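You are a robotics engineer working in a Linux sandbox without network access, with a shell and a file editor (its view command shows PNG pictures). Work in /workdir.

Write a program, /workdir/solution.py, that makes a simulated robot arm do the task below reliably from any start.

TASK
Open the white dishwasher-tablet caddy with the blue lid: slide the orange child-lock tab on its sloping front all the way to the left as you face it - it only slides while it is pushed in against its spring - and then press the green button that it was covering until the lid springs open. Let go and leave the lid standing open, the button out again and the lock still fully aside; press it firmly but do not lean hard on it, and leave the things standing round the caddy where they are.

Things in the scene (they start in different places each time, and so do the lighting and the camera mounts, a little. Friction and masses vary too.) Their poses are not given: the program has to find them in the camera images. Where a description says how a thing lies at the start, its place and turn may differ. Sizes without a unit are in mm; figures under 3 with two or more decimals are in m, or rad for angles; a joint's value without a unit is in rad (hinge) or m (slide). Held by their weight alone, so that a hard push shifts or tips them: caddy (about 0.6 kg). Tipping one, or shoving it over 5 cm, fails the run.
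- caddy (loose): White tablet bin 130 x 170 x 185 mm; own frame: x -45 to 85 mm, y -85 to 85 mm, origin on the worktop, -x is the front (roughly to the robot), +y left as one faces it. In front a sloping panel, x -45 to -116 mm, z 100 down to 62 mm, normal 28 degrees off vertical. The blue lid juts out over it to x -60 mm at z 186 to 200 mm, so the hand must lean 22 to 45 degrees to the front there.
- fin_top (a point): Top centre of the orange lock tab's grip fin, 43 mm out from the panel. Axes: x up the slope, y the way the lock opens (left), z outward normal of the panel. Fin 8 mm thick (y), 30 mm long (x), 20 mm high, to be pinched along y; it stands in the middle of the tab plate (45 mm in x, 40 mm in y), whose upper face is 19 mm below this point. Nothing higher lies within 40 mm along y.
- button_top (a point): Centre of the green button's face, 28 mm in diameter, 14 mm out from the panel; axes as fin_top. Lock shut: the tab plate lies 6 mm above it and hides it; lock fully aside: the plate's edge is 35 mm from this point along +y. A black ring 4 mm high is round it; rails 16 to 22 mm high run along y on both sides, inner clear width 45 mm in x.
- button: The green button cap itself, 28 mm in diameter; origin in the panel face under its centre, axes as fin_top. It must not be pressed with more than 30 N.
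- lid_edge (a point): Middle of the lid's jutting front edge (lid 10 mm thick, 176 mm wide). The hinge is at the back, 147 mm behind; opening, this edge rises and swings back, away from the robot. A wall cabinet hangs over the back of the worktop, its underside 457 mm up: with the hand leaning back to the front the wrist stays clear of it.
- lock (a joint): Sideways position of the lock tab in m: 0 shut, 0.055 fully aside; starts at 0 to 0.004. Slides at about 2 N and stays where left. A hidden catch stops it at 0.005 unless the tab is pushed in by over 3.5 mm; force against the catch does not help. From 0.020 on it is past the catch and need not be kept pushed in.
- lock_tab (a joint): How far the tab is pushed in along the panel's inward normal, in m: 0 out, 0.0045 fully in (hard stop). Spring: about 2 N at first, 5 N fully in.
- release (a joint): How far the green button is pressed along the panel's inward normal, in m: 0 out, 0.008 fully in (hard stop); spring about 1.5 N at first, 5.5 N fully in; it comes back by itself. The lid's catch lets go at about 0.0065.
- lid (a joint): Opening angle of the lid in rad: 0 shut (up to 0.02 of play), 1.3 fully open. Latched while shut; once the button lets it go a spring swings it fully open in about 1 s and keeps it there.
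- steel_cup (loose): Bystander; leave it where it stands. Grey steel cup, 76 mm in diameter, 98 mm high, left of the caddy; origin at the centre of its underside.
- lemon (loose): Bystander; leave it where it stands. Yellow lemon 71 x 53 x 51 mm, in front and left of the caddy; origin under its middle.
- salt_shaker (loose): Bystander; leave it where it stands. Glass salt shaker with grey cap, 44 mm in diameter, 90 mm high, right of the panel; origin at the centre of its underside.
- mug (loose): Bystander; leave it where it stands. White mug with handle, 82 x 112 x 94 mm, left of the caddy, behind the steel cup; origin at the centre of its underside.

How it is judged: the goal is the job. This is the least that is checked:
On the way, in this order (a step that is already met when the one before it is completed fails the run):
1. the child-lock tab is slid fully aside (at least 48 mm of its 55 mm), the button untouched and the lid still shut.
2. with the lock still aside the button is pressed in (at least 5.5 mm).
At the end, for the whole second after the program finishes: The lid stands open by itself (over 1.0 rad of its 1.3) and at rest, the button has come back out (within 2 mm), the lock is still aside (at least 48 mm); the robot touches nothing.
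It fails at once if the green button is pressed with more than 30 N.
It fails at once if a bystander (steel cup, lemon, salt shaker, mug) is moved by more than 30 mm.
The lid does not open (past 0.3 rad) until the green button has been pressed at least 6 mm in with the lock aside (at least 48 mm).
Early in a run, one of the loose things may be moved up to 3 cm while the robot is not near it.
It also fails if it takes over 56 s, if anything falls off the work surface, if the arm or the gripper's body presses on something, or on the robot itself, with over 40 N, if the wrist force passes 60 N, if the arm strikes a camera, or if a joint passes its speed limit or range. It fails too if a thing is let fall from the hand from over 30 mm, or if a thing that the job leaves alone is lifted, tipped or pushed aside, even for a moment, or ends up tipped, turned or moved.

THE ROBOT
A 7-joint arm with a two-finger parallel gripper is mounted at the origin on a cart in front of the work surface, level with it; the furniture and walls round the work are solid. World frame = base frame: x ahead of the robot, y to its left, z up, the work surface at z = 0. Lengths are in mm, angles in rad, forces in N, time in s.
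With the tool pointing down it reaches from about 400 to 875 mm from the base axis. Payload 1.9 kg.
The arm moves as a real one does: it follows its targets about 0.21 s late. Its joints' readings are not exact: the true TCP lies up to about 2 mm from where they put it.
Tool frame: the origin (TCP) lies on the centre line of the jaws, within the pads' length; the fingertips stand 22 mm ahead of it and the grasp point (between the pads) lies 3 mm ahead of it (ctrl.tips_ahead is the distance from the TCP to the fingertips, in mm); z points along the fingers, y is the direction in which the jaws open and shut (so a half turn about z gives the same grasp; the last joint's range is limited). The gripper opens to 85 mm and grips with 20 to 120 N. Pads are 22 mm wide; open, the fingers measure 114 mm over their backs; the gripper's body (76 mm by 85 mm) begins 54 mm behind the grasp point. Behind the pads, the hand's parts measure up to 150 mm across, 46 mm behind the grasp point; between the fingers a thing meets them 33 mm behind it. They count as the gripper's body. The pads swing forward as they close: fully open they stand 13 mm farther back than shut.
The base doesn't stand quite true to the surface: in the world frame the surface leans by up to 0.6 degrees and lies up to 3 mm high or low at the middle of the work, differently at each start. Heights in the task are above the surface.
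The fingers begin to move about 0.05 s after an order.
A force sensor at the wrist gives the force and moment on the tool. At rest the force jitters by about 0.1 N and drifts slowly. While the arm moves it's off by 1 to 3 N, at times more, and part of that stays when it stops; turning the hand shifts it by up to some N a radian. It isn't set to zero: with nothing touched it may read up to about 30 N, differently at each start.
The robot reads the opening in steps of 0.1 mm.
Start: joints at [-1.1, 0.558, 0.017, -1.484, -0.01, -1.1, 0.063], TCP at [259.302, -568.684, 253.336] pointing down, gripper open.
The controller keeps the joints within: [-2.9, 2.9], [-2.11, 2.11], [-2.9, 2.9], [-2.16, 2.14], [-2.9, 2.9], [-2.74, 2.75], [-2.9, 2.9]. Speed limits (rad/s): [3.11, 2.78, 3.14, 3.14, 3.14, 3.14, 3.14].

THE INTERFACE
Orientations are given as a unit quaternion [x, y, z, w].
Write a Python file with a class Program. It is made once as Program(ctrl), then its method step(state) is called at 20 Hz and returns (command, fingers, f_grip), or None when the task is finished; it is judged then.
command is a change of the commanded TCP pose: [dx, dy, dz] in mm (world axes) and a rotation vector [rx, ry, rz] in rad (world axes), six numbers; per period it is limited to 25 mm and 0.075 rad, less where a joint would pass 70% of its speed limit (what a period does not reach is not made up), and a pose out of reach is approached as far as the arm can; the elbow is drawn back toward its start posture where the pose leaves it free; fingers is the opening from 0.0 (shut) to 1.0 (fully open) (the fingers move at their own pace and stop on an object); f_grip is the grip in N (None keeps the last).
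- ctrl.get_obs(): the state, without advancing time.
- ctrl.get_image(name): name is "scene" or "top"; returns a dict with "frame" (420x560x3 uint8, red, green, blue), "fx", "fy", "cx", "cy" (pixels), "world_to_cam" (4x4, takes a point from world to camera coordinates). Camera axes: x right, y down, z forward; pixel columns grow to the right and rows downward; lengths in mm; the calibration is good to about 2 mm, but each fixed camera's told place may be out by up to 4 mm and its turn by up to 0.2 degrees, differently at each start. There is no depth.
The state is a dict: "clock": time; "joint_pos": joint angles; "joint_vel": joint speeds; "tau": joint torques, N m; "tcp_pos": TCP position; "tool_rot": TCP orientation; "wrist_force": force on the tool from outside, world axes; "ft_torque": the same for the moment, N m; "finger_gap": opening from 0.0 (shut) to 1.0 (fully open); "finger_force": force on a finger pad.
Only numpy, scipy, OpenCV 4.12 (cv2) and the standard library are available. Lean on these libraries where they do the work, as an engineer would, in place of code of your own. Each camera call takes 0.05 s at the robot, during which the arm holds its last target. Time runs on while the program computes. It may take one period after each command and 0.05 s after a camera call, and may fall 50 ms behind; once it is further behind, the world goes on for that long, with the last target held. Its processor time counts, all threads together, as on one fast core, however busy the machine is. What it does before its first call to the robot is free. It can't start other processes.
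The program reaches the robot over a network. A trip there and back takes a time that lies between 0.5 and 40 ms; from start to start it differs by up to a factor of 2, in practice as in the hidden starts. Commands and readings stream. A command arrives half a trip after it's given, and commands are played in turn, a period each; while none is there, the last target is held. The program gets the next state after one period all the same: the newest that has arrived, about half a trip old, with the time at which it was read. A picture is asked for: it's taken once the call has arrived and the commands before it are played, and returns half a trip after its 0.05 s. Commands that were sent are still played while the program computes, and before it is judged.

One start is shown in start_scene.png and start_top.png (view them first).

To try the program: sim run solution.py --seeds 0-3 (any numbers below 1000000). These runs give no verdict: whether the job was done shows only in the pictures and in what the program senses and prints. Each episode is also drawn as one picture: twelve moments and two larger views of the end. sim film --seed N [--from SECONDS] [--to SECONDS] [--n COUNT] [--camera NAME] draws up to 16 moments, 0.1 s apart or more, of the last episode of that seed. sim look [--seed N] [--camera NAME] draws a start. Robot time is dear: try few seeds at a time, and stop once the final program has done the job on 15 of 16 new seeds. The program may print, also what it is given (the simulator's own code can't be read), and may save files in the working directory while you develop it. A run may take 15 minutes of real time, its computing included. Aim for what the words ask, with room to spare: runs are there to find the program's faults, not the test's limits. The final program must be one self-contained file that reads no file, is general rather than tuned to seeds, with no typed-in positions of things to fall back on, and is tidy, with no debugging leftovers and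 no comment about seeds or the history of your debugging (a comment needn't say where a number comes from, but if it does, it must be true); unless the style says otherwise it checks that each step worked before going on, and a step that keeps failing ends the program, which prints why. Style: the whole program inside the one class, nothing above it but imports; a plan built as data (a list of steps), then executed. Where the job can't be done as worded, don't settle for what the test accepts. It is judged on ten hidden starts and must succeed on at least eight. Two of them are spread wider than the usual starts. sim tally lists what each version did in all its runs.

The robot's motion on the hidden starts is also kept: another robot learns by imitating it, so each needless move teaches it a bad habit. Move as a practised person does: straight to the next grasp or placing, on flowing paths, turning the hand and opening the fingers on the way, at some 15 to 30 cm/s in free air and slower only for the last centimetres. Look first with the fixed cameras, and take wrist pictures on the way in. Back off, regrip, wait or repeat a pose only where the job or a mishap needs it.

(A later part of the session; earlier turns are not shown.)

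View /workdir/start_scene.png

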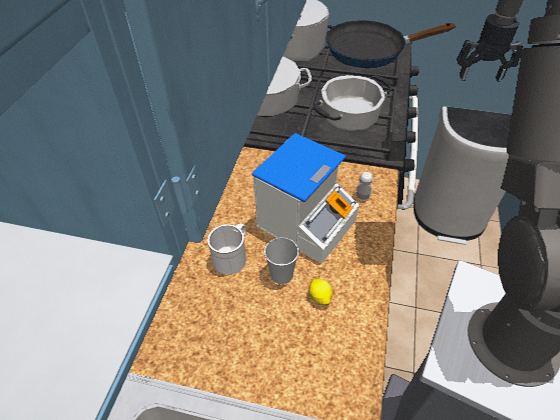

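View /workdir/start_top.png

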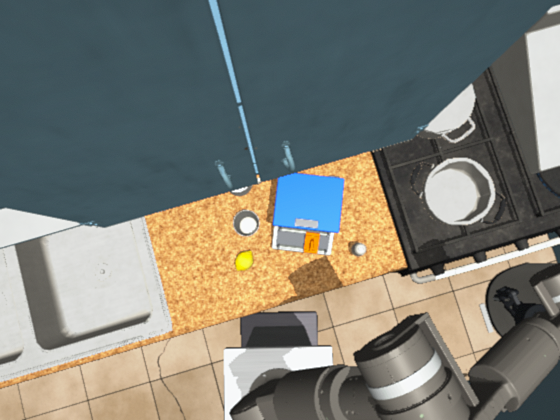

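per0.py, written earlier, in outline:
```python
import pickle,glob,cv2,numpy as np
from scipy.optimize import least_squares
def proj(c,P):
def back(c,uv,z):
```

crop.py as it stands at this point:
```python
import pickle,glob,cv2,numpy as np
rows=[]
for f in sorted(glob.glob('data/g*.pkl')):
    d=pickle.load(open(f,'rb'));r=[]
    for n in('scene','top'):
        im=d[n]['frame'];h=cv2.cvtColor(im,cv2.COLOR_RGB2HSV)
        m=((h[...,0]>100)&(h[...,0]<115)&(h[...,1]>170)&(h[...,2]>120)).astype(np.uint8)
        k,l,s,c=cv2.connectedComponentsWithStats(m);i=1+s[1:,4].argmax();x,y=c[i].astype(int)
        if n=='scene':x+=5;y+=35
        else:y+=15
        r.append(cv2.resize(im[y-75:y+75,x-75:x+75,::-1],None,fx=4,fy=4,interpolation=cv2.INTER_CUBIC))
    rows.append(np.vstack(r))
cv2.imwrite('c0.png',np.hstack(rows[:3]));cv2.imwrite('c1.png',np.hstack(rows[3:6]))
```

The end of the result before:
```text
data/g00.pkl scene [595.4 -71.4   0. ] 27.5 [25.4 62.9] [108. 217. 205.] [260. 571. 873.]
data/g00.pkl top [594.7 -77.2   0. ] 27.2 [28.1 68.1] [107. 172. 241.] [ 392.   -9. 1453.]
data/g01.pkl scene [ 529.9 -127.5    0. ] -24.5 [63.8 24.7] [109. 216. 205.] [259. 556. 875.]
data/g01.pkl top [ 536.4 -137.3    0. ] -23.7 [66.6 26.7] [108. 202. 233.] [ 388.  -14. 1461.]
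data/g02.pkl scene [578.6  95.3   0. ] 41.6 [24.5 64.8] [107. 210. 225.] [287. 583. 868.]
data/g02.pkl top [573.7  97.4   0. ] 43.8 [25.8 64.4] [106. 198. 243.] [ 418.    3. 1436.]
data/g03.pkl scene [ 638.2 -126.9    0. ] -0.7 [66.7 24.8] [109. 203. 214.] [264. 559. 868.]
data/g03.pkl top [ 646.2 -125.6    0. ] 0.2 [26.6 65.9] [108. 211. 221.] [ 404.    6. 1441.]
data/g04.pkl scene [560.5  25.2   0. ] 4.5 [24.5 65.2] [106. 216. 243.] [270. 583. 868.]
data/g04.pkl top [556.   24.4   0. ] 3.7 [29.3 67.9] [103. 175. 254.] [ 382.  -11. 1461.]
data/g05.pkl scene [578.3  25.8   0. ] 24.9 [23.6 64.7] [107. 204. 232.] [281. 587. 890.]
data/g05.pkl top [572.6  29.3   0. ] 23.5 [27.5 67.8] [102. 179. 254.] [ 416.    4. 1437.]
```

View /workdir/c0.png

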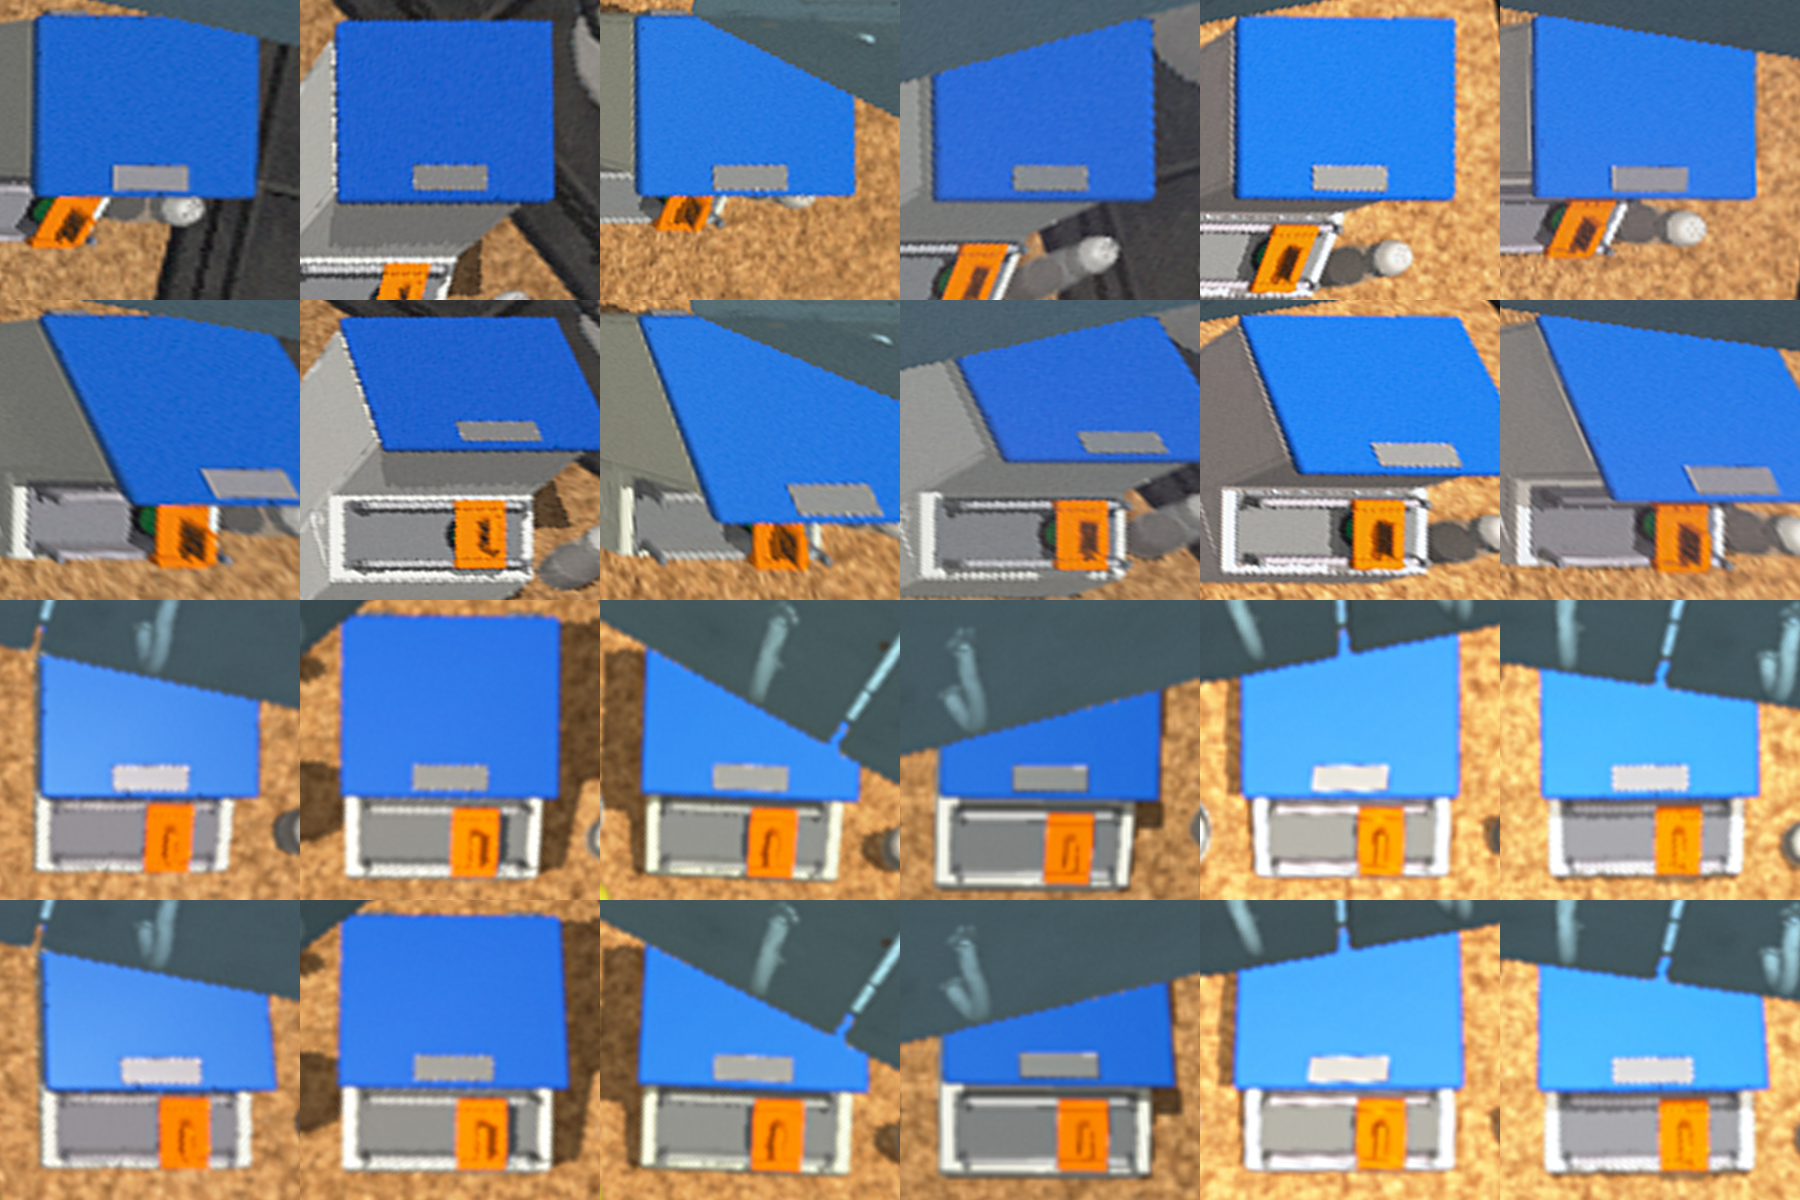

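```bash
cd /workdir; cat > per1.py <<'E'
from per0 import *
from scipy.ndimage import map_coordinates
import time
def blue(im):
    f=im.astype(np.float32);return f[...,2]-f[...,0]
def fit(c,p):
    b=blue(c['frame']);R=c['world_to_cam'][:3,:3];eye=-R.T@c['world_to_cam'][:3,3]
    for reach in(9,5):
        e=Rz(-p[2])@(eye-[p[0],p[1],0]);P=[];N=[]
        for a,bb,n in(((-60,-88),(-60,88),(-1,0)),((87,-88),(87,88),(1,0)),((-60,88),(87,88),(0,1)),((-60,-88),(87,-88),(0,-1))):
            z=190 if (e[:2]-a)@n>0 else 200
            for t in np.linspace(.05,.95,40):P.append([*(np.array(a)*(1-t)+t*np.array(bb)),z]);N.append([*n,0])
        P=np.array(P);N=np.array(N,float);s=np.linspace(-reach,reach,37)
        W=(P[:,None]+s[:,None]*N[:,None])@Rz(p[2]).T+[p[0],p[1],0];uv=proj(c,W)
        v=map_coordinates(b,[uv[...,1],uv[...,0]],order=1)
        g=v[:,:-1]-v[:,1:];ok=(v[:,0]>70)&(v[:,-1]<15)
        g=np.clip(g,0,None)**2;off=(g*(s[1:]+s[:-1])/2).sum(1)/(g.sum(1)+1e-9)
        Q=((P+off[:,None]*N)@Rz(p[2]).T+[p[0],p[1],0])[ok]
        r=least_squares(lambda q:(((Q-[q[0],q[1],0])@Rz(q[2])-P[ok])*N[ok]).sum(1),p,loss='cauchy',x_scale=[1,1,.01]);p=r.x
    side=np.repeat(range(4),40)[ok]
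    print(p[:2].round(1),np.degrees(p[2]).round(2),[(int((side==k).sum()),r.fun[side==k].mean().round(1) if (side==k).any() else 0) for k in range(4)],r.fun.std().round(2))
    return p
init=[(595,-74,27),(533,-132,-24),(576,96,42),(642,-126,0),(558,25,4),(575,27,24)]
tiles=[]
for f,i in zip(sorted(glob.glob('data/g*.pkl')),init):
    d=pickle.load(open(f,'rb'));col=[]
    for n in('scene','top'):
        c=d[n];p=fit(c,np.array([i[0],i[1],np.radians(i[2])]))
        S,Y=np.meshgrid(np.arange(50,-50,-1/3),np.arange(20,-80,-1/3),indexing='ij');t=np.radians(28)
        for h in (24,43):
            P=np.stack([-80.5+S*np.cos(t)-h*np.sin(t),Y,81+S*np.sin(t)+h*np.cos(t)],-1)
            uv=proj(c,P@Rz(p[2]).T+[p[0],p[1],0]).astype(np.float32)
            im=cv2.remap(c['frame'],uv[...,0],uv[...,1],cv2.INTER_CUBIC)[...,::-1].copy()
            a,b=(22.5,20) if h==24 else (15,4)
            cv2.rectangle(im,(int((20+26-b)*3),int((50-a)*3)),(int((20+26+b)*3),int((50+a)*3)),(255,255,0),1)
            col.append(im)
    tiles.append(np.vstack(col))
cv2.imwrite('c0.png',np.hstack(tiles))
E
python3 per1.py
```

View /workdir/c0.png

```text
[599.8 -74.6] 27.03 [(40, np.float64(-0.3)), (14, np.float64(-1.7)), (40, np.float64(0.0)), (0, 0)] 0.7
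[596.4 -75.4] 27.07 [(40, np.float64(0.2)), (0, 0), (32, np.float64(-0.2)), (22, np.float64(-0.3))] 0.63
[ 533.5 -133. ] -24.15 [(40, np.float64(0.0)), (0, 0), (40, np.float64(0.0)), (0, 0)] 0.35
[ 537.8 -137.6] -24.32 [(40, np.float64(-1.3)), (39, np.float64(-0.5)), (40, np.float64(-0.6)), (40, np.float64(-0.6))] 0.62
[577.8 101.2] 42.13 [(40, np.float64(-0.2)), (12, np.float64(-1.0)), (0, 0), (22, np.float64(-0.0))] 0.54
[577.2  97.6] 41.46 [(40, np.float64(-0.0)), (0, 0), (32, np.float64(-0.1)), (7, np.float64(-1.0))] 0.45
[ 642.8 -121.5] -0.44 [(39, np.float64(0.0)), (0, 0), (0, 0), (40, np.float64(-0.0))] 0.49
[ 648.9 -125.4] -0.66 [(40, np.float64(-0.0)), (0, 0), (11, np.float64(0.0)), (24, np.float64(0.1))] 0.31
[560.6  21. ] 4.29 [(40, np.float64(-3.2)), (38, np.float64(-0.5)), (40, np.float64(-0.0)), (0, 0)] 1.5
[558.2  25. ] 3.89 [(40, np.float64(-0.0)), (0, 0), (27, np.float64(-0.4)), (37, np.float64(-0.3))] 0.36
[577.8  30.1] 24.63 [(40, np.float64(0.0)), (0, 0), (0, 0), (34, np.float64(-0.0))] 0.52
[574.2  30.4] 23.79 [(40, np.float64(-0.1)), (0, 0), (29, np.float64(-0.5)), (21, np.float64(-1.0))] 0.54
```

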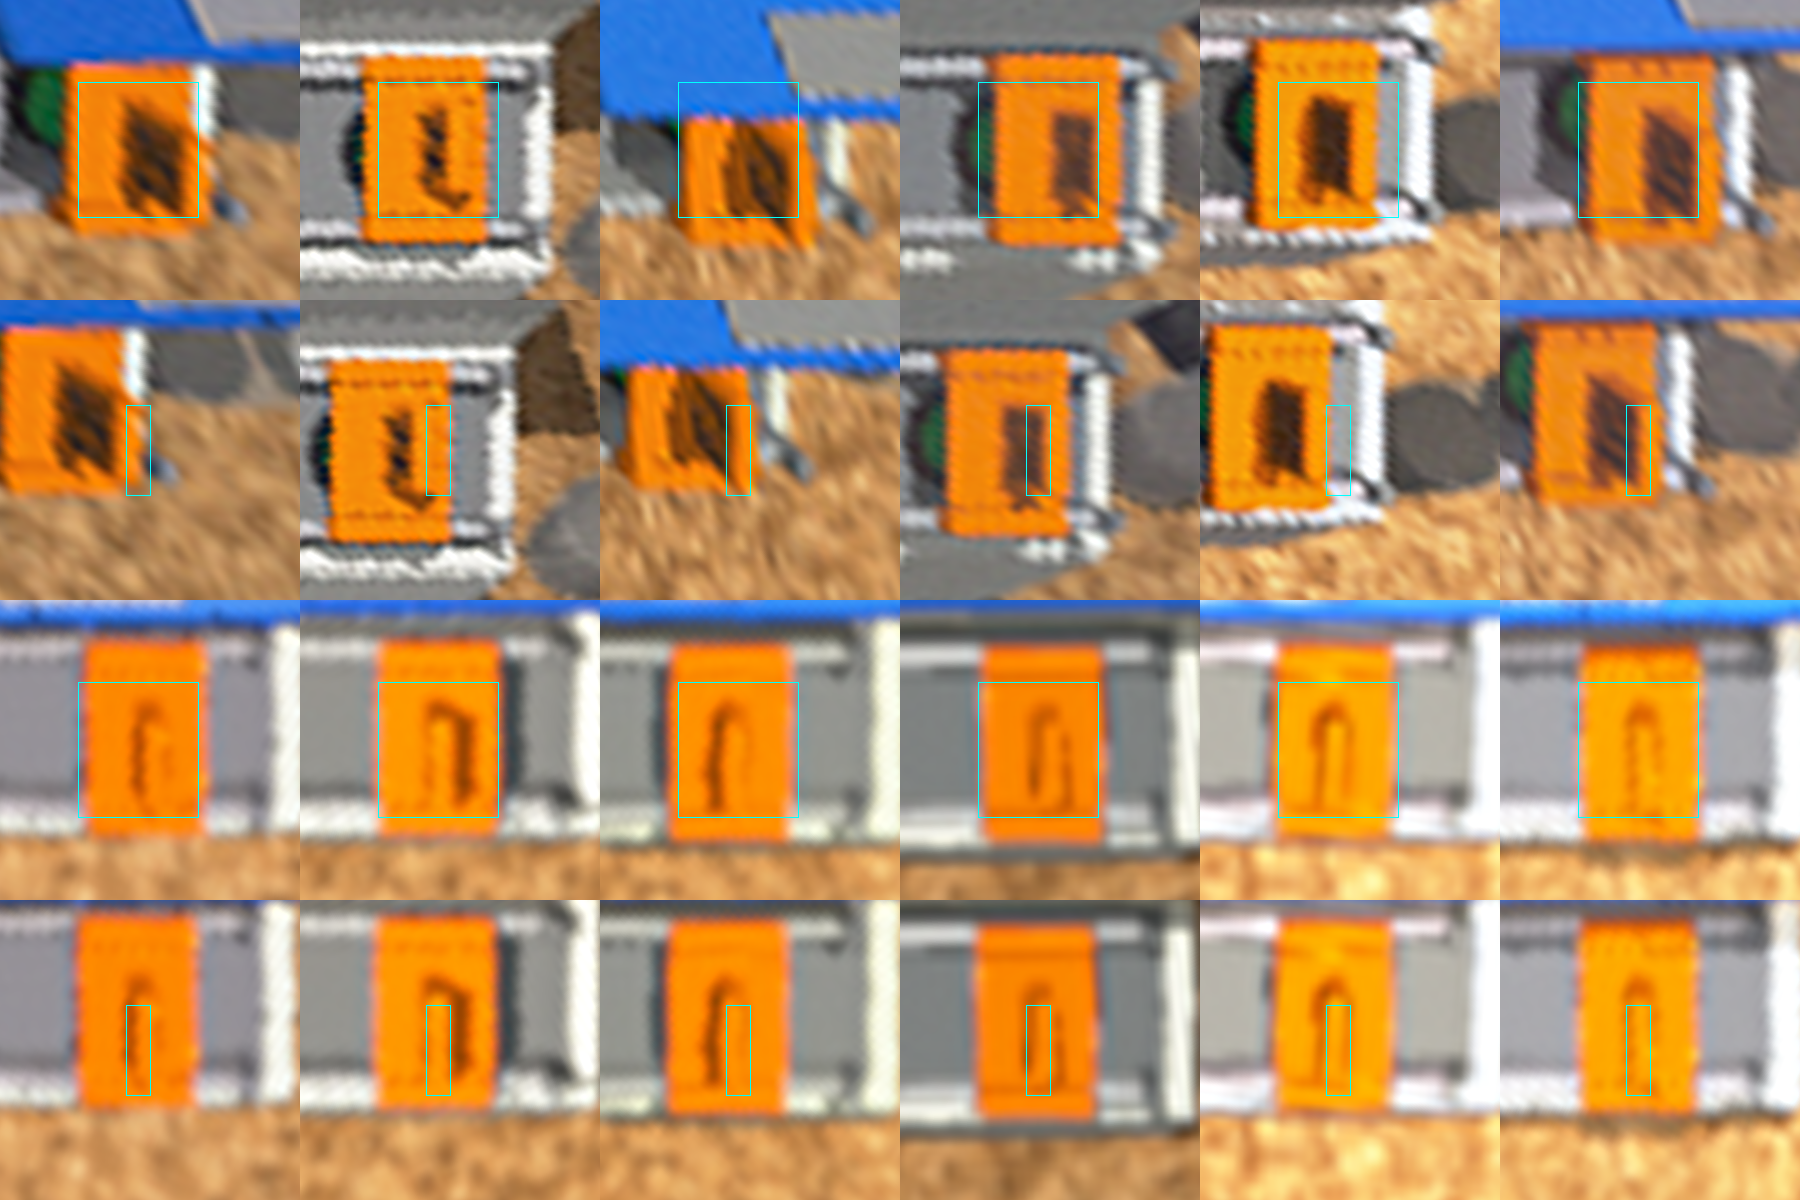

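```bash
cd /workdir; sed -i 's/z=190 if (e\[:2\]-a)@n>0 else 200/z=186 if (e[:2]-a)@n>0 else 196/; s/for reach in(9,5)/for reach in(12,9,6)/; s/r.fun\[side==k\].mean().round(1)/round(float(r.fun[side==k].mean()),1)/;s/(v\[:,0\]>70)&(v\[:,-1\]<15)/(v[:,0]>50)\&(v[:,-1]<15)/' per1.py; python3 per1.py; python3 -c "
import pickle,cv2,numpy as np
t=[]
for k,(x,y) in ((1,(0,0)),(4,(0,0))):
    im=pickle.load(open(f'data/g0{k}.pkl','rb'))['scene']['frame']
    b=im[...,2].astype(int)-im[...,0];ys,xs=np.nonzero(b>120);y=ys.max();x=int(xs[ys==y].mean())
    t.append(cv2.resize(im[y-40:y+15,x-40:x+40,::-1],None,fx=11,fy=11,interpolation=cv2.INTER_NEAREST))
cv2.imwrite('c1.png',np.hstack(t))"
```

View /workdir/c0.png

View /workdir/c1.png

```text
[601.3 -78. ] 26.97 [(38, -0.3), (14, -0.9), (40, -0.2), (36, -4.4)] 1.87
[596.9 -75.6] 27.18 [(40, 0.4), (0, 0), (33, 0.1), (22, 0.1)] 0.75
[ 535.  -136.5] -24.15 [(40, 0.0), (2, -5.4), (40, 0.0), (0, 0)] 0.91
[ 538.5 -138.1] -24.31 [(40, -0.8), (39, -0.5), (40, -0.4), (40, -0.3)] 0.61
[584.8  92.2] 42.04 [(26, -0.1), (10, -0.4), (40, 0.0), (0, 0)] 0.36
[577.4  98. ] 41.46 [(40, 0.1), (0, 0), (32, -0.1), (7, -0.5)] 0.51
[ 644.7 -126.1] -0.47 [(40, 0.0), (0, 0), (0, 0), (40, -0.0)] 0.51
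[ 649.4 -126. ] -0.71 [(40, -0.0), (0, 0), (11, 0.5), (24, 0.2)] 0.39
[564.7  25.9] 3.76 [(40, -0.3), (31, -2.8), (18, -4.7), (40, -0.2)] 1.77
[558.5  25. ] 3.84 [(40, 0.1), (0, 0), (27, -0.1), (38, -0.1)] 0.48
[581.6  21.4] 24.77 [(40, -0.0), (0, 0), (40, -0.3), (33, -4.5)] 2.01
[574.4  30.6] 23.8 [(40, 0.1), (0, 0), (29, -0.4), (21, -0.6)] 0.57
```

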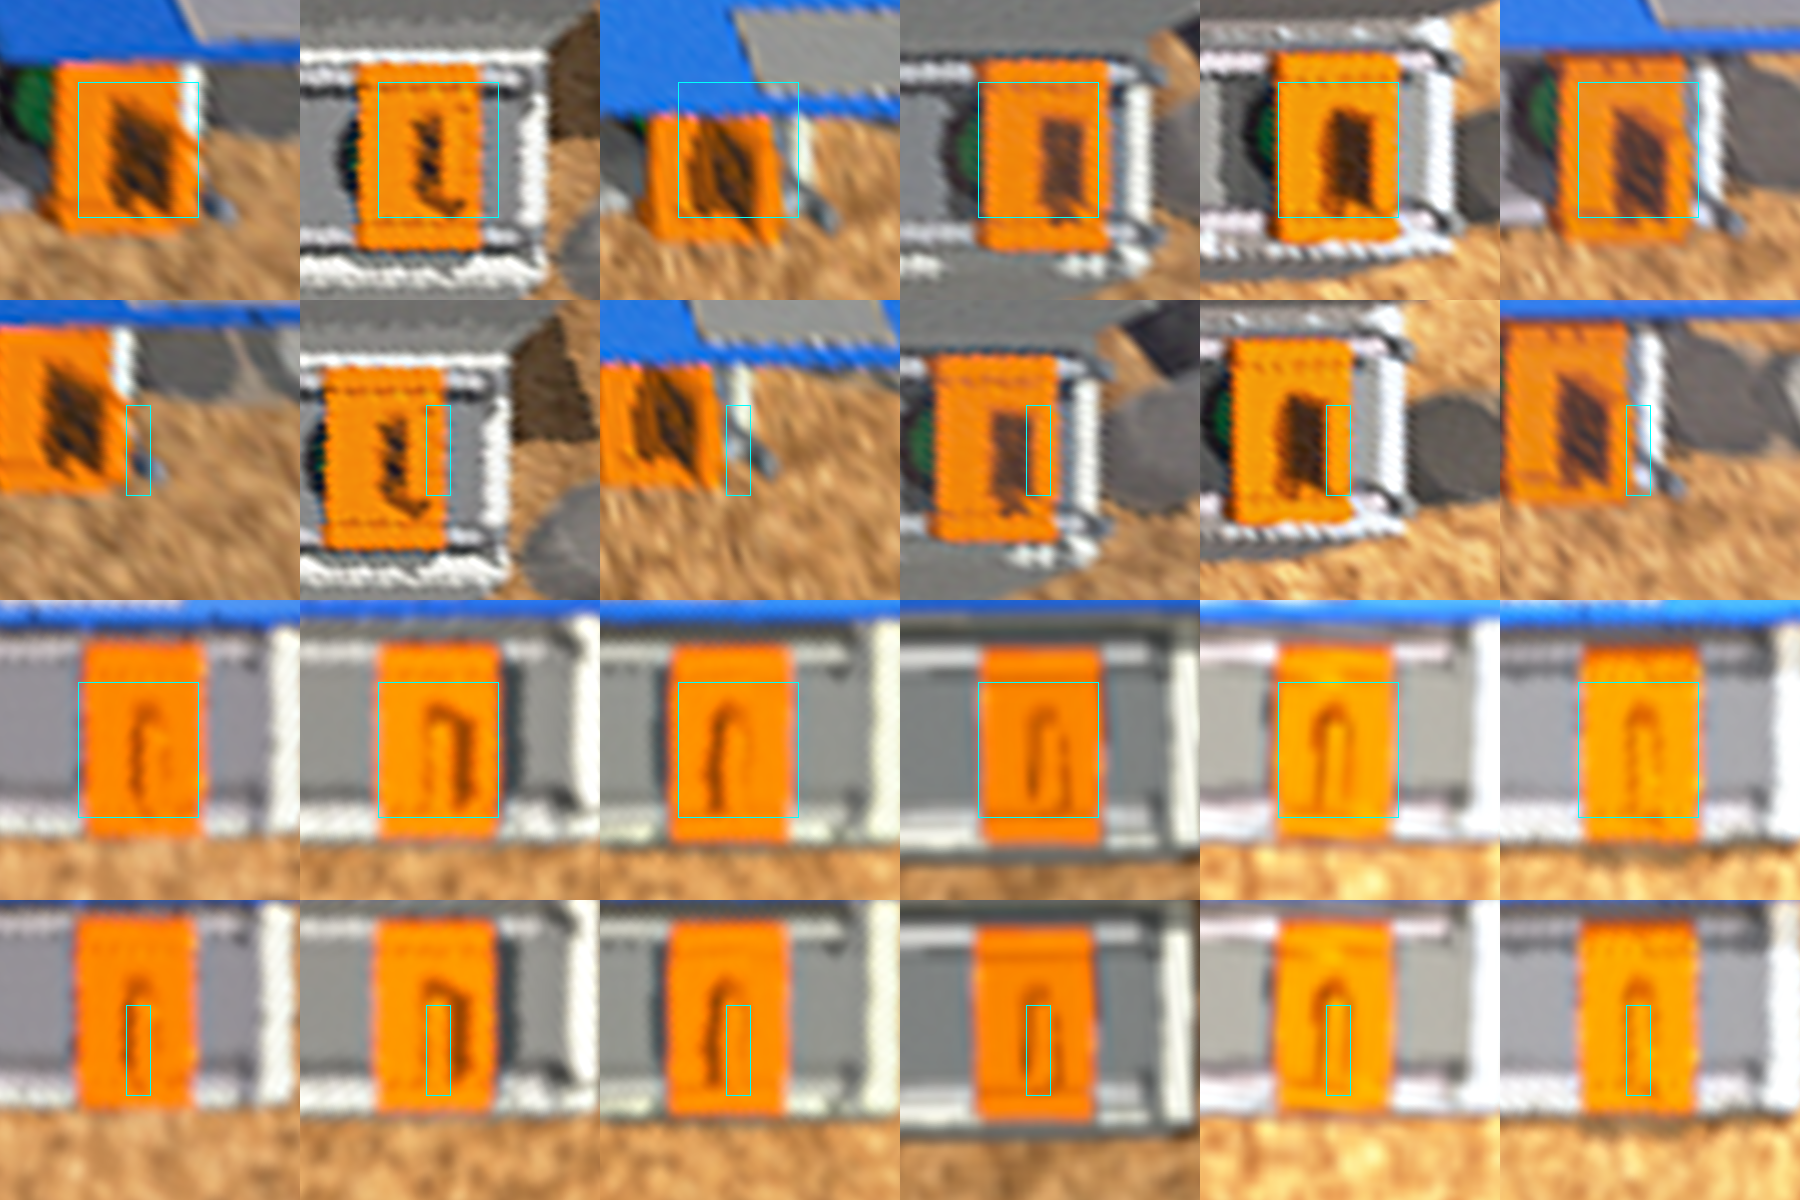

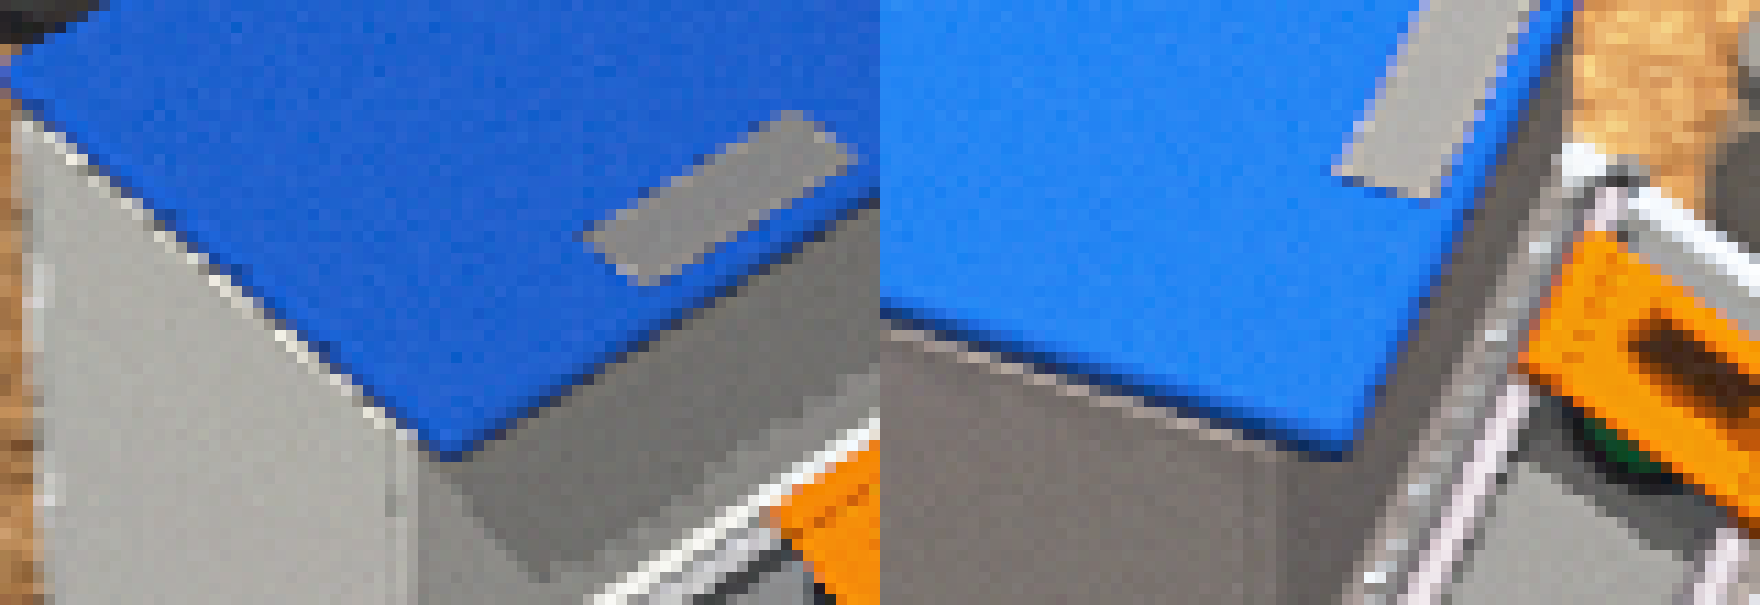

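```bash
cd /workdir; cat > per2.py <<'E'
from per0 import *
from scipy.ndimage import map_coordinates
def blue(im):
    f=im.astype(np.float32);return (f[...,2]-f[...,0])/(f[...,2]+f[...,0]+10)
E=[((-60,-88),(-60,88),(-1,0)),((87,-88),(87,88),(1,0)),((-60,88),(87,88),(0,1)),((-60,-88),(87,-88),(0,-1)),
 ((-52,-30),(-52,30),(1,0)),((-32,-30),(-32,30),(-1,0)),((-50,30),(-34,30),(0,-1)),((-50,-30),(-34,-30),(0,1))]
def meas(c,p):
    im=c['frame'].astype(np.float32)
    P=[];N=[];K=[]
    for k,(a,bb,n) in enumerate(E):
        for t in np.linspace(.08,.92,30 if k<4 else 10):P.append([*(np.array(a)*(1-t)+t*np.array(bb)),196]);N.append([*n,0]);K.append(k)
    P=np.array(P);N=np.array(N,float);K=np.array(K);s=np.linspace(-8,10,37)
    W=(P[:,None]+s[:,None]*N[:,None])@Rz(p[2]).T+[p[0],p[1],0];uv=proj(c,W)
    v=map_coordinates(blue(im),[uv[...,1],uv[...,0]],order=1)
    ok=(v.max(1)>.3)&(v[:,-1]<.08)|((K==4)|(K==5))
    g=np.clip(v[:,:-1]-v[:,1:],0,None)**2;off=(g*(s[1:]+s[:-1])/2).sum(1)/(g.sum(1)+1e-9)
    Q=((P+off[:,None]*N)@Rz(p[2]).T+[p[0],p[1],0])
    return proj(c,Q[ok]),K[ok]
init=[(599,-75,27),(536,-136,-24.2),(579,97,41.8),(646,-126,-.5),(561,25,4),(577,28,24.3)]
D=[]
for f,i in zip(sorted(glob.glob('data/g*.pkl')),init):
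    d=pickle.load(open(f,'rb'))
    for n in('scene','top'):
        p=np.array([i[0],i[1],np.radians(i[2])]);D.append((d[n],p,*meas(d[n],p)))
def res(x):
    g=x[:7];out=[]
    for j,(c,p0,uv,K) in enumerate(D):
        p=x[7+3*j:10+3*j];R=c['world_to_cam'][:3,:3];eye=Rz(-p[2])@(-R.T@c['world_to_cam'][:3,3]-[p[0],p[1],0])
        A=np.array([E[k][0] for k in K],float);N=np.array([E[k][2] for k in K],float)
        Q=(back(c,uv,g[0])-[p[0],p[1],0])@Rz(p[2])
        r=((Q[:,:2]-A)*N).sum(1)
        tan=((eye[:2]-A)*N).sum(1)/(eye[2]-g[0])
        lid=r-(np.abs(tan)*g[1]+g[2]+g[3]*(K==1))
        lab=r-(g[4]+N[:,0]*g[5])+N[:,0]*0-g[6]*tan
        out.append(np.where(K<4,lid,lab))
    P=x[7:].reshape(-1,2,3);out.append((P[:,0,:2]-P[:,1,:2]).ravel()/3*.5);out.append([(g[0]-191)*.01])
    return np.concatenate(out)
r=least_squares(res,np.r_[191,5,0,0,0,0,0,np.concatenate([d[1] for d in D])],loss='soft_l1',f_scale=.5)
print('zmid,halfthick,grow,back,labgrow,labx,labz',r.x[:7].round(2),r.fun.std())
P=r.x[7:].reshape(-1,3);P[:,2]*=57.3;print(P.round(1).reshape(-1,6))
o=0
for c,p,uv,K in D:
    f=r.fun[o:o+len(K)];o+=len(K);print([round(float(f[K==k].mean()),1) if (K==k).any() else None for k in range(8)])
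E
python3 per2.py
```

```text
zmid,halfthick,grow,back,labgrow,labx,labz [186.67   1.76   0.53  -0.59  -0.52  -2.51  -5.19] 0.9030771959787018
[[ 6.018e+02 -7.940e+01  2.650e+01  5.975e+02 -7.610e+01  2.760e+01]
 [ 5.358e+02 -1.367e+02 -2.420e+01  5.395e+02 -1.393e+02 -2.430e+01]
 [ 5.837e+02  9.100e+01  4.160e+01  5.774e+02  9.840e+01  4.170e+01]
 [ 6.449e+02 -1.347e+02 -5.000e-01  6.495e+02 -1.271e+02 -1.000e+00]
 [ 5.660e+02  1.870e+01  4.200e+00  5.590e+02  2.530e+01  3.900e+00]
 [ 5.824e+02  2.030e+01  2.500e+01  5.750e+02  3.050e+01  2.390e+01]]
[-0.3, -0.0, 0.7, 2.0, -0.2, 0.1, -0.1, 0.3]
[0.6, None, 0.6, 0.2, -0.2, -0.4, 0.3, -1.1]
[-0.2, 0.2, -1.1, -1.1, -0.2, 0.5, 0.3, 0.3]
[0.7, -0.2, 0.1, 0.0, 0.1, -0.0, -0.0, -0.2]
[0.1, 0.6, -0.2, -0.7, 0.1, 0.3, 0.4, 0.2]
[0.8, None, 0.1, -0.1, 0.3, -0.3, 0.2, -0.1]
[-0.1, None, 0.1, -0.1, 0.7, 0.6, 0.3, -0.1]
[0.8, None, 0.9, 0.1, -0.2, -0.2, 0.0, -0.2]
[-0.1, -0.1, -0.3, -0.5, -0.1, 0.1, 0.3, 0.0]
[0.2, None, 0.2, -0.0, -0.1, -0.2, 0.3, -0.5]
[0.1, None, 0.7, 0.7, 0.7, 0.1, 0.2, -0.1]
[0.8, None, -0.4, -0.7, 0.1, -0.6, -0.6, -0.6]
```

```bash
cd /workdir; cat > vis.txt <<'E'
    # ------------------------------------------------------------ vision
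    @staticmethod
    def to_world(pose, pts):
        """Caddy-frame points to the world, for a caddy pose (x, y, yaw)."""
        return pts @ Rotation.from_euler("z", pose[2]).as_matrix().T + [pose[0], pose[1], 0.0]

    @staticmethod
    def sample(cam, pts):
        """Red, green and blue as the camera sees them at a grid of world points."""
        q = pts @ cam["world_to_cam"][:3, :3].T + cam["world_to_cam"][:3, 3]
        uv = q[..., :2] / q[..., 2:] * [cam["fx"], cam["fy"]] + [cam["cx"], cam["cy"]]
        rgb = cv2.remap(cam["frame"], uv.astype(np.float32), None, cv2.INTER_LINEAR)
        return np.moveaxis(rgb.astype(np.float32), -1, 0)

    def blue_mask(self, cam, pts):
        r, _, b = self.sample(cam, pts)
        return (b - r > 0.27 * (b + r)) & (b - r > 65)

    def search_lid(self, cams, centre, span, yaws):
        """Rough caddy pose: the lid shape that covers the most blue and leaves the least out."""
        cell, margin = 4.0, 140.0
        axis = np.arange(-span - margin, span + margin + 1, cell)
        x, y = np.meshgrid(centre[0] + axis, centre[1] + axis, indexing="ij")
        grid = np.dstack([x, y, np.full_like(x, self.LID_Z)])
        blue = sum(self.blue_mask(cam, grid).astype(np.float32) for cam in cams)
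        axis = np.arange(-margin, margin + 1, cell)
        x, y = np.meshgrid(axis, axis, indexing="ij")
        best, pose = 0.0, None
        for yaw in yaws:
            u, v = x * np.cos(yaw) + y * np.sin(yaw), y * np.cos(yaw) - x * np.sin(yaw)
            lid = (u > self.LID_FRONT) & (u < self.LID_BACK) & (abs(v) < self.LID_SIDE)
            label = (abs(u - self.LABEL_X) < self.LABEL_HALF[0]) & (abs(v) < self.LABEL_HALF[1])
            shape = np.where(lid & ~label, 1, -1).astype(np.float32)
            _, score, _, (j, i) = cv2.minMaxLoc(cv2.matchTemplate(blue, shape, cv2.TM_CCORR))
            if score > best:
                best = score
                pose = np.array([centre[0] - span + i * cell, centre[1] - span + j * cell, yaw])
        return pose

    def fit_lid(self, cam, pose):
        """Caddy pose refined on the lid's outline in one picture; None if too little of it shows."""
        front, back, side = self.LID_FRONT, self.LID_BACK, self.LID_SIDE
        corners = np.array([[front, side, self.LID_Z], [front, -side, self.LID_Z],
                            [back, -side, self.LID_Z], [back, side, self.LID_Z]])
        n = 36
        rim = np.vstack([np.linspace(corners[k], corners[(k + 1) % 4], n + 6)[3:-3] for k in range(4)])
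        out = np.repeat([[-1.0, 0, 0], [0, -1.0, 0], [1.0, 0, 0], [0, 1.0, 0]], n, axis=0)
        for reach in (14.0, 9.0, 7.0):
            s = np.linspace(-reach, reach, 41)
            r, _, b = self.sample(cam, self.to_world(pose, rim[:, None] + s[:, None] * out[:, None]))
            hue = (b - r) / (b + r + 10)
            # An edge against the bluish wall cabinet is the cabinet's, not the lid's.
            seen = (hue.max(axis=1) > 0.3) & (hue[:, -1] < 0.1)
            fall = np.clip(-np.diff(hue[seen]), 0, None) ** 2
            shift = fall @ (s[1:] + s[:-1]) / 2 / fall.sum(axis=1) - self.LID_BULGE
            if seen.sum() < n:
                return None
            edge = self.to_world(pose, rim[seen] + shift[:, None] * out[seen])

            def misfit(p):
                normals = self.to_world((0.0, 0.0, p[2]), out[seen])
                return ((edge - self.to_world(p, rim[seen])) * normals).sum(axis=1)

            fit = least_squares(misfit, pose, loss="soft_l1", x_scale=[1, 1, 0.01], xtol=1e-5, ftol=1e-4)
            pose = fit.x
        good = np.zeros(4 * n, bool)
        good[seen] = abs(fit.fun) < 2.5
        on_front, on_right, _, on_left = good.reshape(4, n).sum(axis=1)
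        return pose if on_front >= n / 2 and on_right + on_left >= n / 4 else None

    def tab_y(self, cam, pose):
        """Sideways place of the tab plate's centre in the caddy frame; None if it is not seen."""
        ys = np.arange(-75.0, 75.1, 0.5)
        x, y = np.meshgrid(np.arange(-22.0, 23.0, 2.0), ys, indexing="ij")
        grid = np.dstack([x, y, np.full_like(x, self.PLATE_TOP - 2.0)])
        r, g, b = self.sample(cam, self.to_world(pose, grid @ self.PANEL_AXES.T + self.PANEL_CENTRE))
        orange = ((r - b > 0.68 * (r + b)) & (r > 1.15 * g) & (r > 50)).mean(axis=0)
        # A tent-shaped window as wide as twice the plate peaks at the plate's centre.
        cover = np.convolve(orange, np.ones(81) / 81, "same")
        if cover.max() < 0.25:
            return None
        return ys[np.convolve(cover, np.ones(21), "same").argmax()]
E
cat > head.txt <<'E'
import cv2
import numpy as np
from scipy.optimize import least_squares
from scipy.spatial.transform import Rotation
class Program:
    LID_FRONT, LID_BACK, LID_SIDE, LID_Z, LID_BULGE = -60.0, 87.0, 88.0, 193.0, 0.5
    LABEL_X, LABEL_HALF = -42.0, (10.0, 30.0)
    PANEL_CENTRE = np.array([-80.5, 0.0, 81.0])
    PANEL_AXES = Rotation.from_euler("y", -28, degrees=True).as_matrix()
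    PLATE_TOP=24.0
E
cat head.txt vis.txt > v.py; cat > tv.py <<'E'
import sys,pickle,glob,time,numpy as np,cv2
cv2.setNumThreads(1)
from v import Program
p=Program.__new__(Program)
for f in sorted(glob.glob('data/g*.pkl')):
    d=pickle.load(open(f,'rb'));cams=[d['scene'],d['top']]
    t=time.time();r=p.search_lid(cams,(600,0),300,np.radians(np.arange(-72,73,4)));t1=time.time()
    o=[p.fit_lid(c,r) for c in cams];t2=time.time()
    print((r*[1,1,57.3]).round(),[(q*[1,1,57.3]).round(1) for q in o],[p.tab_y(c,q) for c,q in zip(cams,o)],round(t1-t,3),round(t2-t1,3))
E
python3 tv.py
cat head.txt vis.txt > probe.py; cat >> probe.py <<'E'
    def __init__(s,ctrl):
        s.c=ctrl;s.g=s.run();s.log=[];s.f=1.0;s.ph=''
    def step(s,st):
        s.st=st
        try: p,R=next(s.g)
        except StopIteration:
            import pickle;pickle.dump((s.log,s.pose),open('/workdir/data/probe_%d.pkl'%s.pose[0],'wb'));return None
        c=np.r_[p-s.p,(R*s.R.inv()).as_rotvec()];s.p,s.R=p,R
        s.log.append(dict(st,cmd=p,R=R.as_quat(),f=s.f,ph=s.ph));return c,s.f,20
    def hold(s,n):
        for i in range(n): yield s.p,s.R
    def run(s):
        s.p=s.st['tcp_pos'].copy();s.R=Rotation.from_quat(s.st['tool_rot'])
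        cams=[s.c.get_image(n) for n in('scene','top')]
        r=s.search_lid(cams,(600,0),300,np.radians(np.arange(-72,73,4)))
        o=[s.fit_lid(c,r) for c in cams];s.pose=pose=np.mean(o,0);print(o)
        A=Rotation.from_euler('z',pose[2]).as_matrix()@s.PANEL_AXES;O=s.to_world(pose,s.PANEL_CENTRE)
        ty=s.tab_y(cams[1],o[1]);W=lambda x,y,z:O+A@[x,y,z+22]
        R1=Rotation.from_matrix(A@np.diag([1,-1,-1]));R0=s.R;p0=s.p;p2=W(0,ty,83);p1=W(0,ty,150);s.f=30/85
        s.ph='fly'
        for t in np.linspace(0,1,71)[1:]:
            u=t**3*(10-15*t+6*t*t)
            yield (1-u)**2*p0+2*u*(1-u)*p1+u*u*p2,Rotation.from_rotvec((R1*R0.inv()).as_rotvec()*u)*R0
        yield from s.hold(12)
        e=s.st['tcp_pos']-p2;print('err',e,(Rotation.from_quat(s.st['tool_rot'])*R1.inv()).as_rotvec(),s.st['joint_pos'])
        if np.linalg.norm(e)>4:return
        s.ph='down'
        for t in np.linspace(0,1,21)[1:]: yield W(0,ty,83-51*t*t*(3-2*t)),R1
        yield from s.hold(10)
        f0=s.st['wrist_force'].copy();F=lambda:(s.st['wrist_force']-f0)@A
        s.ph='close'
        for g in np.linspace(30,0,20): s.f=g/85;yield s.p,s.R
        yield from s.hold(8)
        s.ph='push';z=32
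        while F()[2]<7 and z>14: z-=.25;yield W(0,ty,z),R1
        yield from s.hold(10)
        s.ph='slide';y=ty
        while F()[1]>-8 and y<ty+57: y+=1;yield W(0,y,z),R1
        yield from s.hold(10)
        s.ph='open';s.f=20/85
        yield from s.hold(6)
        for t in np.linspace(0,1,13)[1:]: yield W(0,y,z+(55-z)*t),R1
        s.f=0
        for t in np.linspace(0,1,13)[1:]: yield W(0,y-55*t,55),R1
        y-=55
        for t in np.linspace(0,1,13)[1:]: yield W(0,y,55-33*t),R1
        yield from s.hold(8);f0=s.st['wrist_force'].copy();z=22;s.ph='press'
        while F()[2]<8 and z>-2: z-=.4;yield W(0,y,z),R1
        yield from s.hold(8);s.ph='up'
        for t in np.linspace(0,1,21)[1:]: yield W(0,y,z+(90-z)*t),R1
        yield from s.hold(10)
        import pickle;pickle.dump({n:s.c.get_image(n) for n in('scene','top')},open('/workdir/data/end_%d.pkl'%s.pose[0],'wb'))
E
sim run probe.py --seeds 0-1; ls pics data
```

```text
[596. -76.  28.] [array([599.1, -73.7,  27.2]), array([596.3, -75.8,  27.2])] [np.float64(-26.5), np.float64(-28.0)] 0.059 0.045
[ 536. -136.  -24.] [array([ 532.6, -130.4,  -24.1]), array([ 538.3, -138.6,  -24.4])] [np.float64(-23.5), np.float64(-26.0)] 0.05 0.04
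[576.  96.  40.] [array([581.1,  95.7,  42.1]), array([576.3,  97.6,  41.4])] [np.float64(-24.0), np.float64(-23.5)] 0.048 0.047
[ 640. -128.   -4.] [array([ 641.1, -129. ,   -0.9]), array([ 648.6, -126.4,   -1. ])] [np.float64(-26.5), np.float64(-27.5)] 0.044 0.042
[560.  24.   4.] [array([563.1,  23.8,   4.2]), array([558. ,  25.4,   3.8])] [np.float64(-23.0), np.float64(-24.5)] 0.048 0.043
[576.  28.  24.] [array([580. ,  25.6,  24.9]), array([573.8,  30.1,  23.6])] [np.float64(-27.0), np.float64(-27.0)] 0.048 0.043
seed 0: ran (20.32 s)
  peaks (forces smoothed over 0.04 s; joint_speed as a share of its limit): {'wrist_N': 21.29, 'joint_speed': 0.27}
  printed:
    [array([ 6.41146181e+02, -1.28955046e+02, -1.51527815e-02]), array([ 6.48623361e+02, -1.26365486e+02, -1.75352821e-02])]
    err [-0.27295579 -0.25368342  0.82127528] [-7.61120536e-06 -1.27628426e-03 -1.21347951e-04] [-0.41760403  0.3583061   0.12358059 -2.15050866  0.52397418 -0.18942494
     -0.78922108]
seed 1: ran (20.31 s)
  peaks (forces smoothed over 0.04 s; joint_speed as a share of its limit): {'wrist_N': 26.34, 'joint_speed': 0.34}
  printed:
    [array([581.12830097,  95.68333955,   0.73405405]), array([576.28170558,  97.59628365,   0.72319925])]
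    err [-0.01380101 -1.35656863  0.91437373] [ 0.00128568 -0.00126652 -0.00224364] [-0.36708284  0.35031459  0.19720849 -2.13188836  0.7545702  -0.47164535
     -1.56557572]
seed 0 drawn, picture: /workdir/pics/film_8_0.png
seed 1 drawn, picture: /workdir/pics/film_8_1.png
2 run
data:
end_578.pkl
end_644.pkl
g00.pkl
g01.pkl
g02.pkl
g03.pkl
g04.pkl
g05.pkl
probe_578.pkl
probe_644.pkl

pics:
film_8_0.png
film_8_1.png
```

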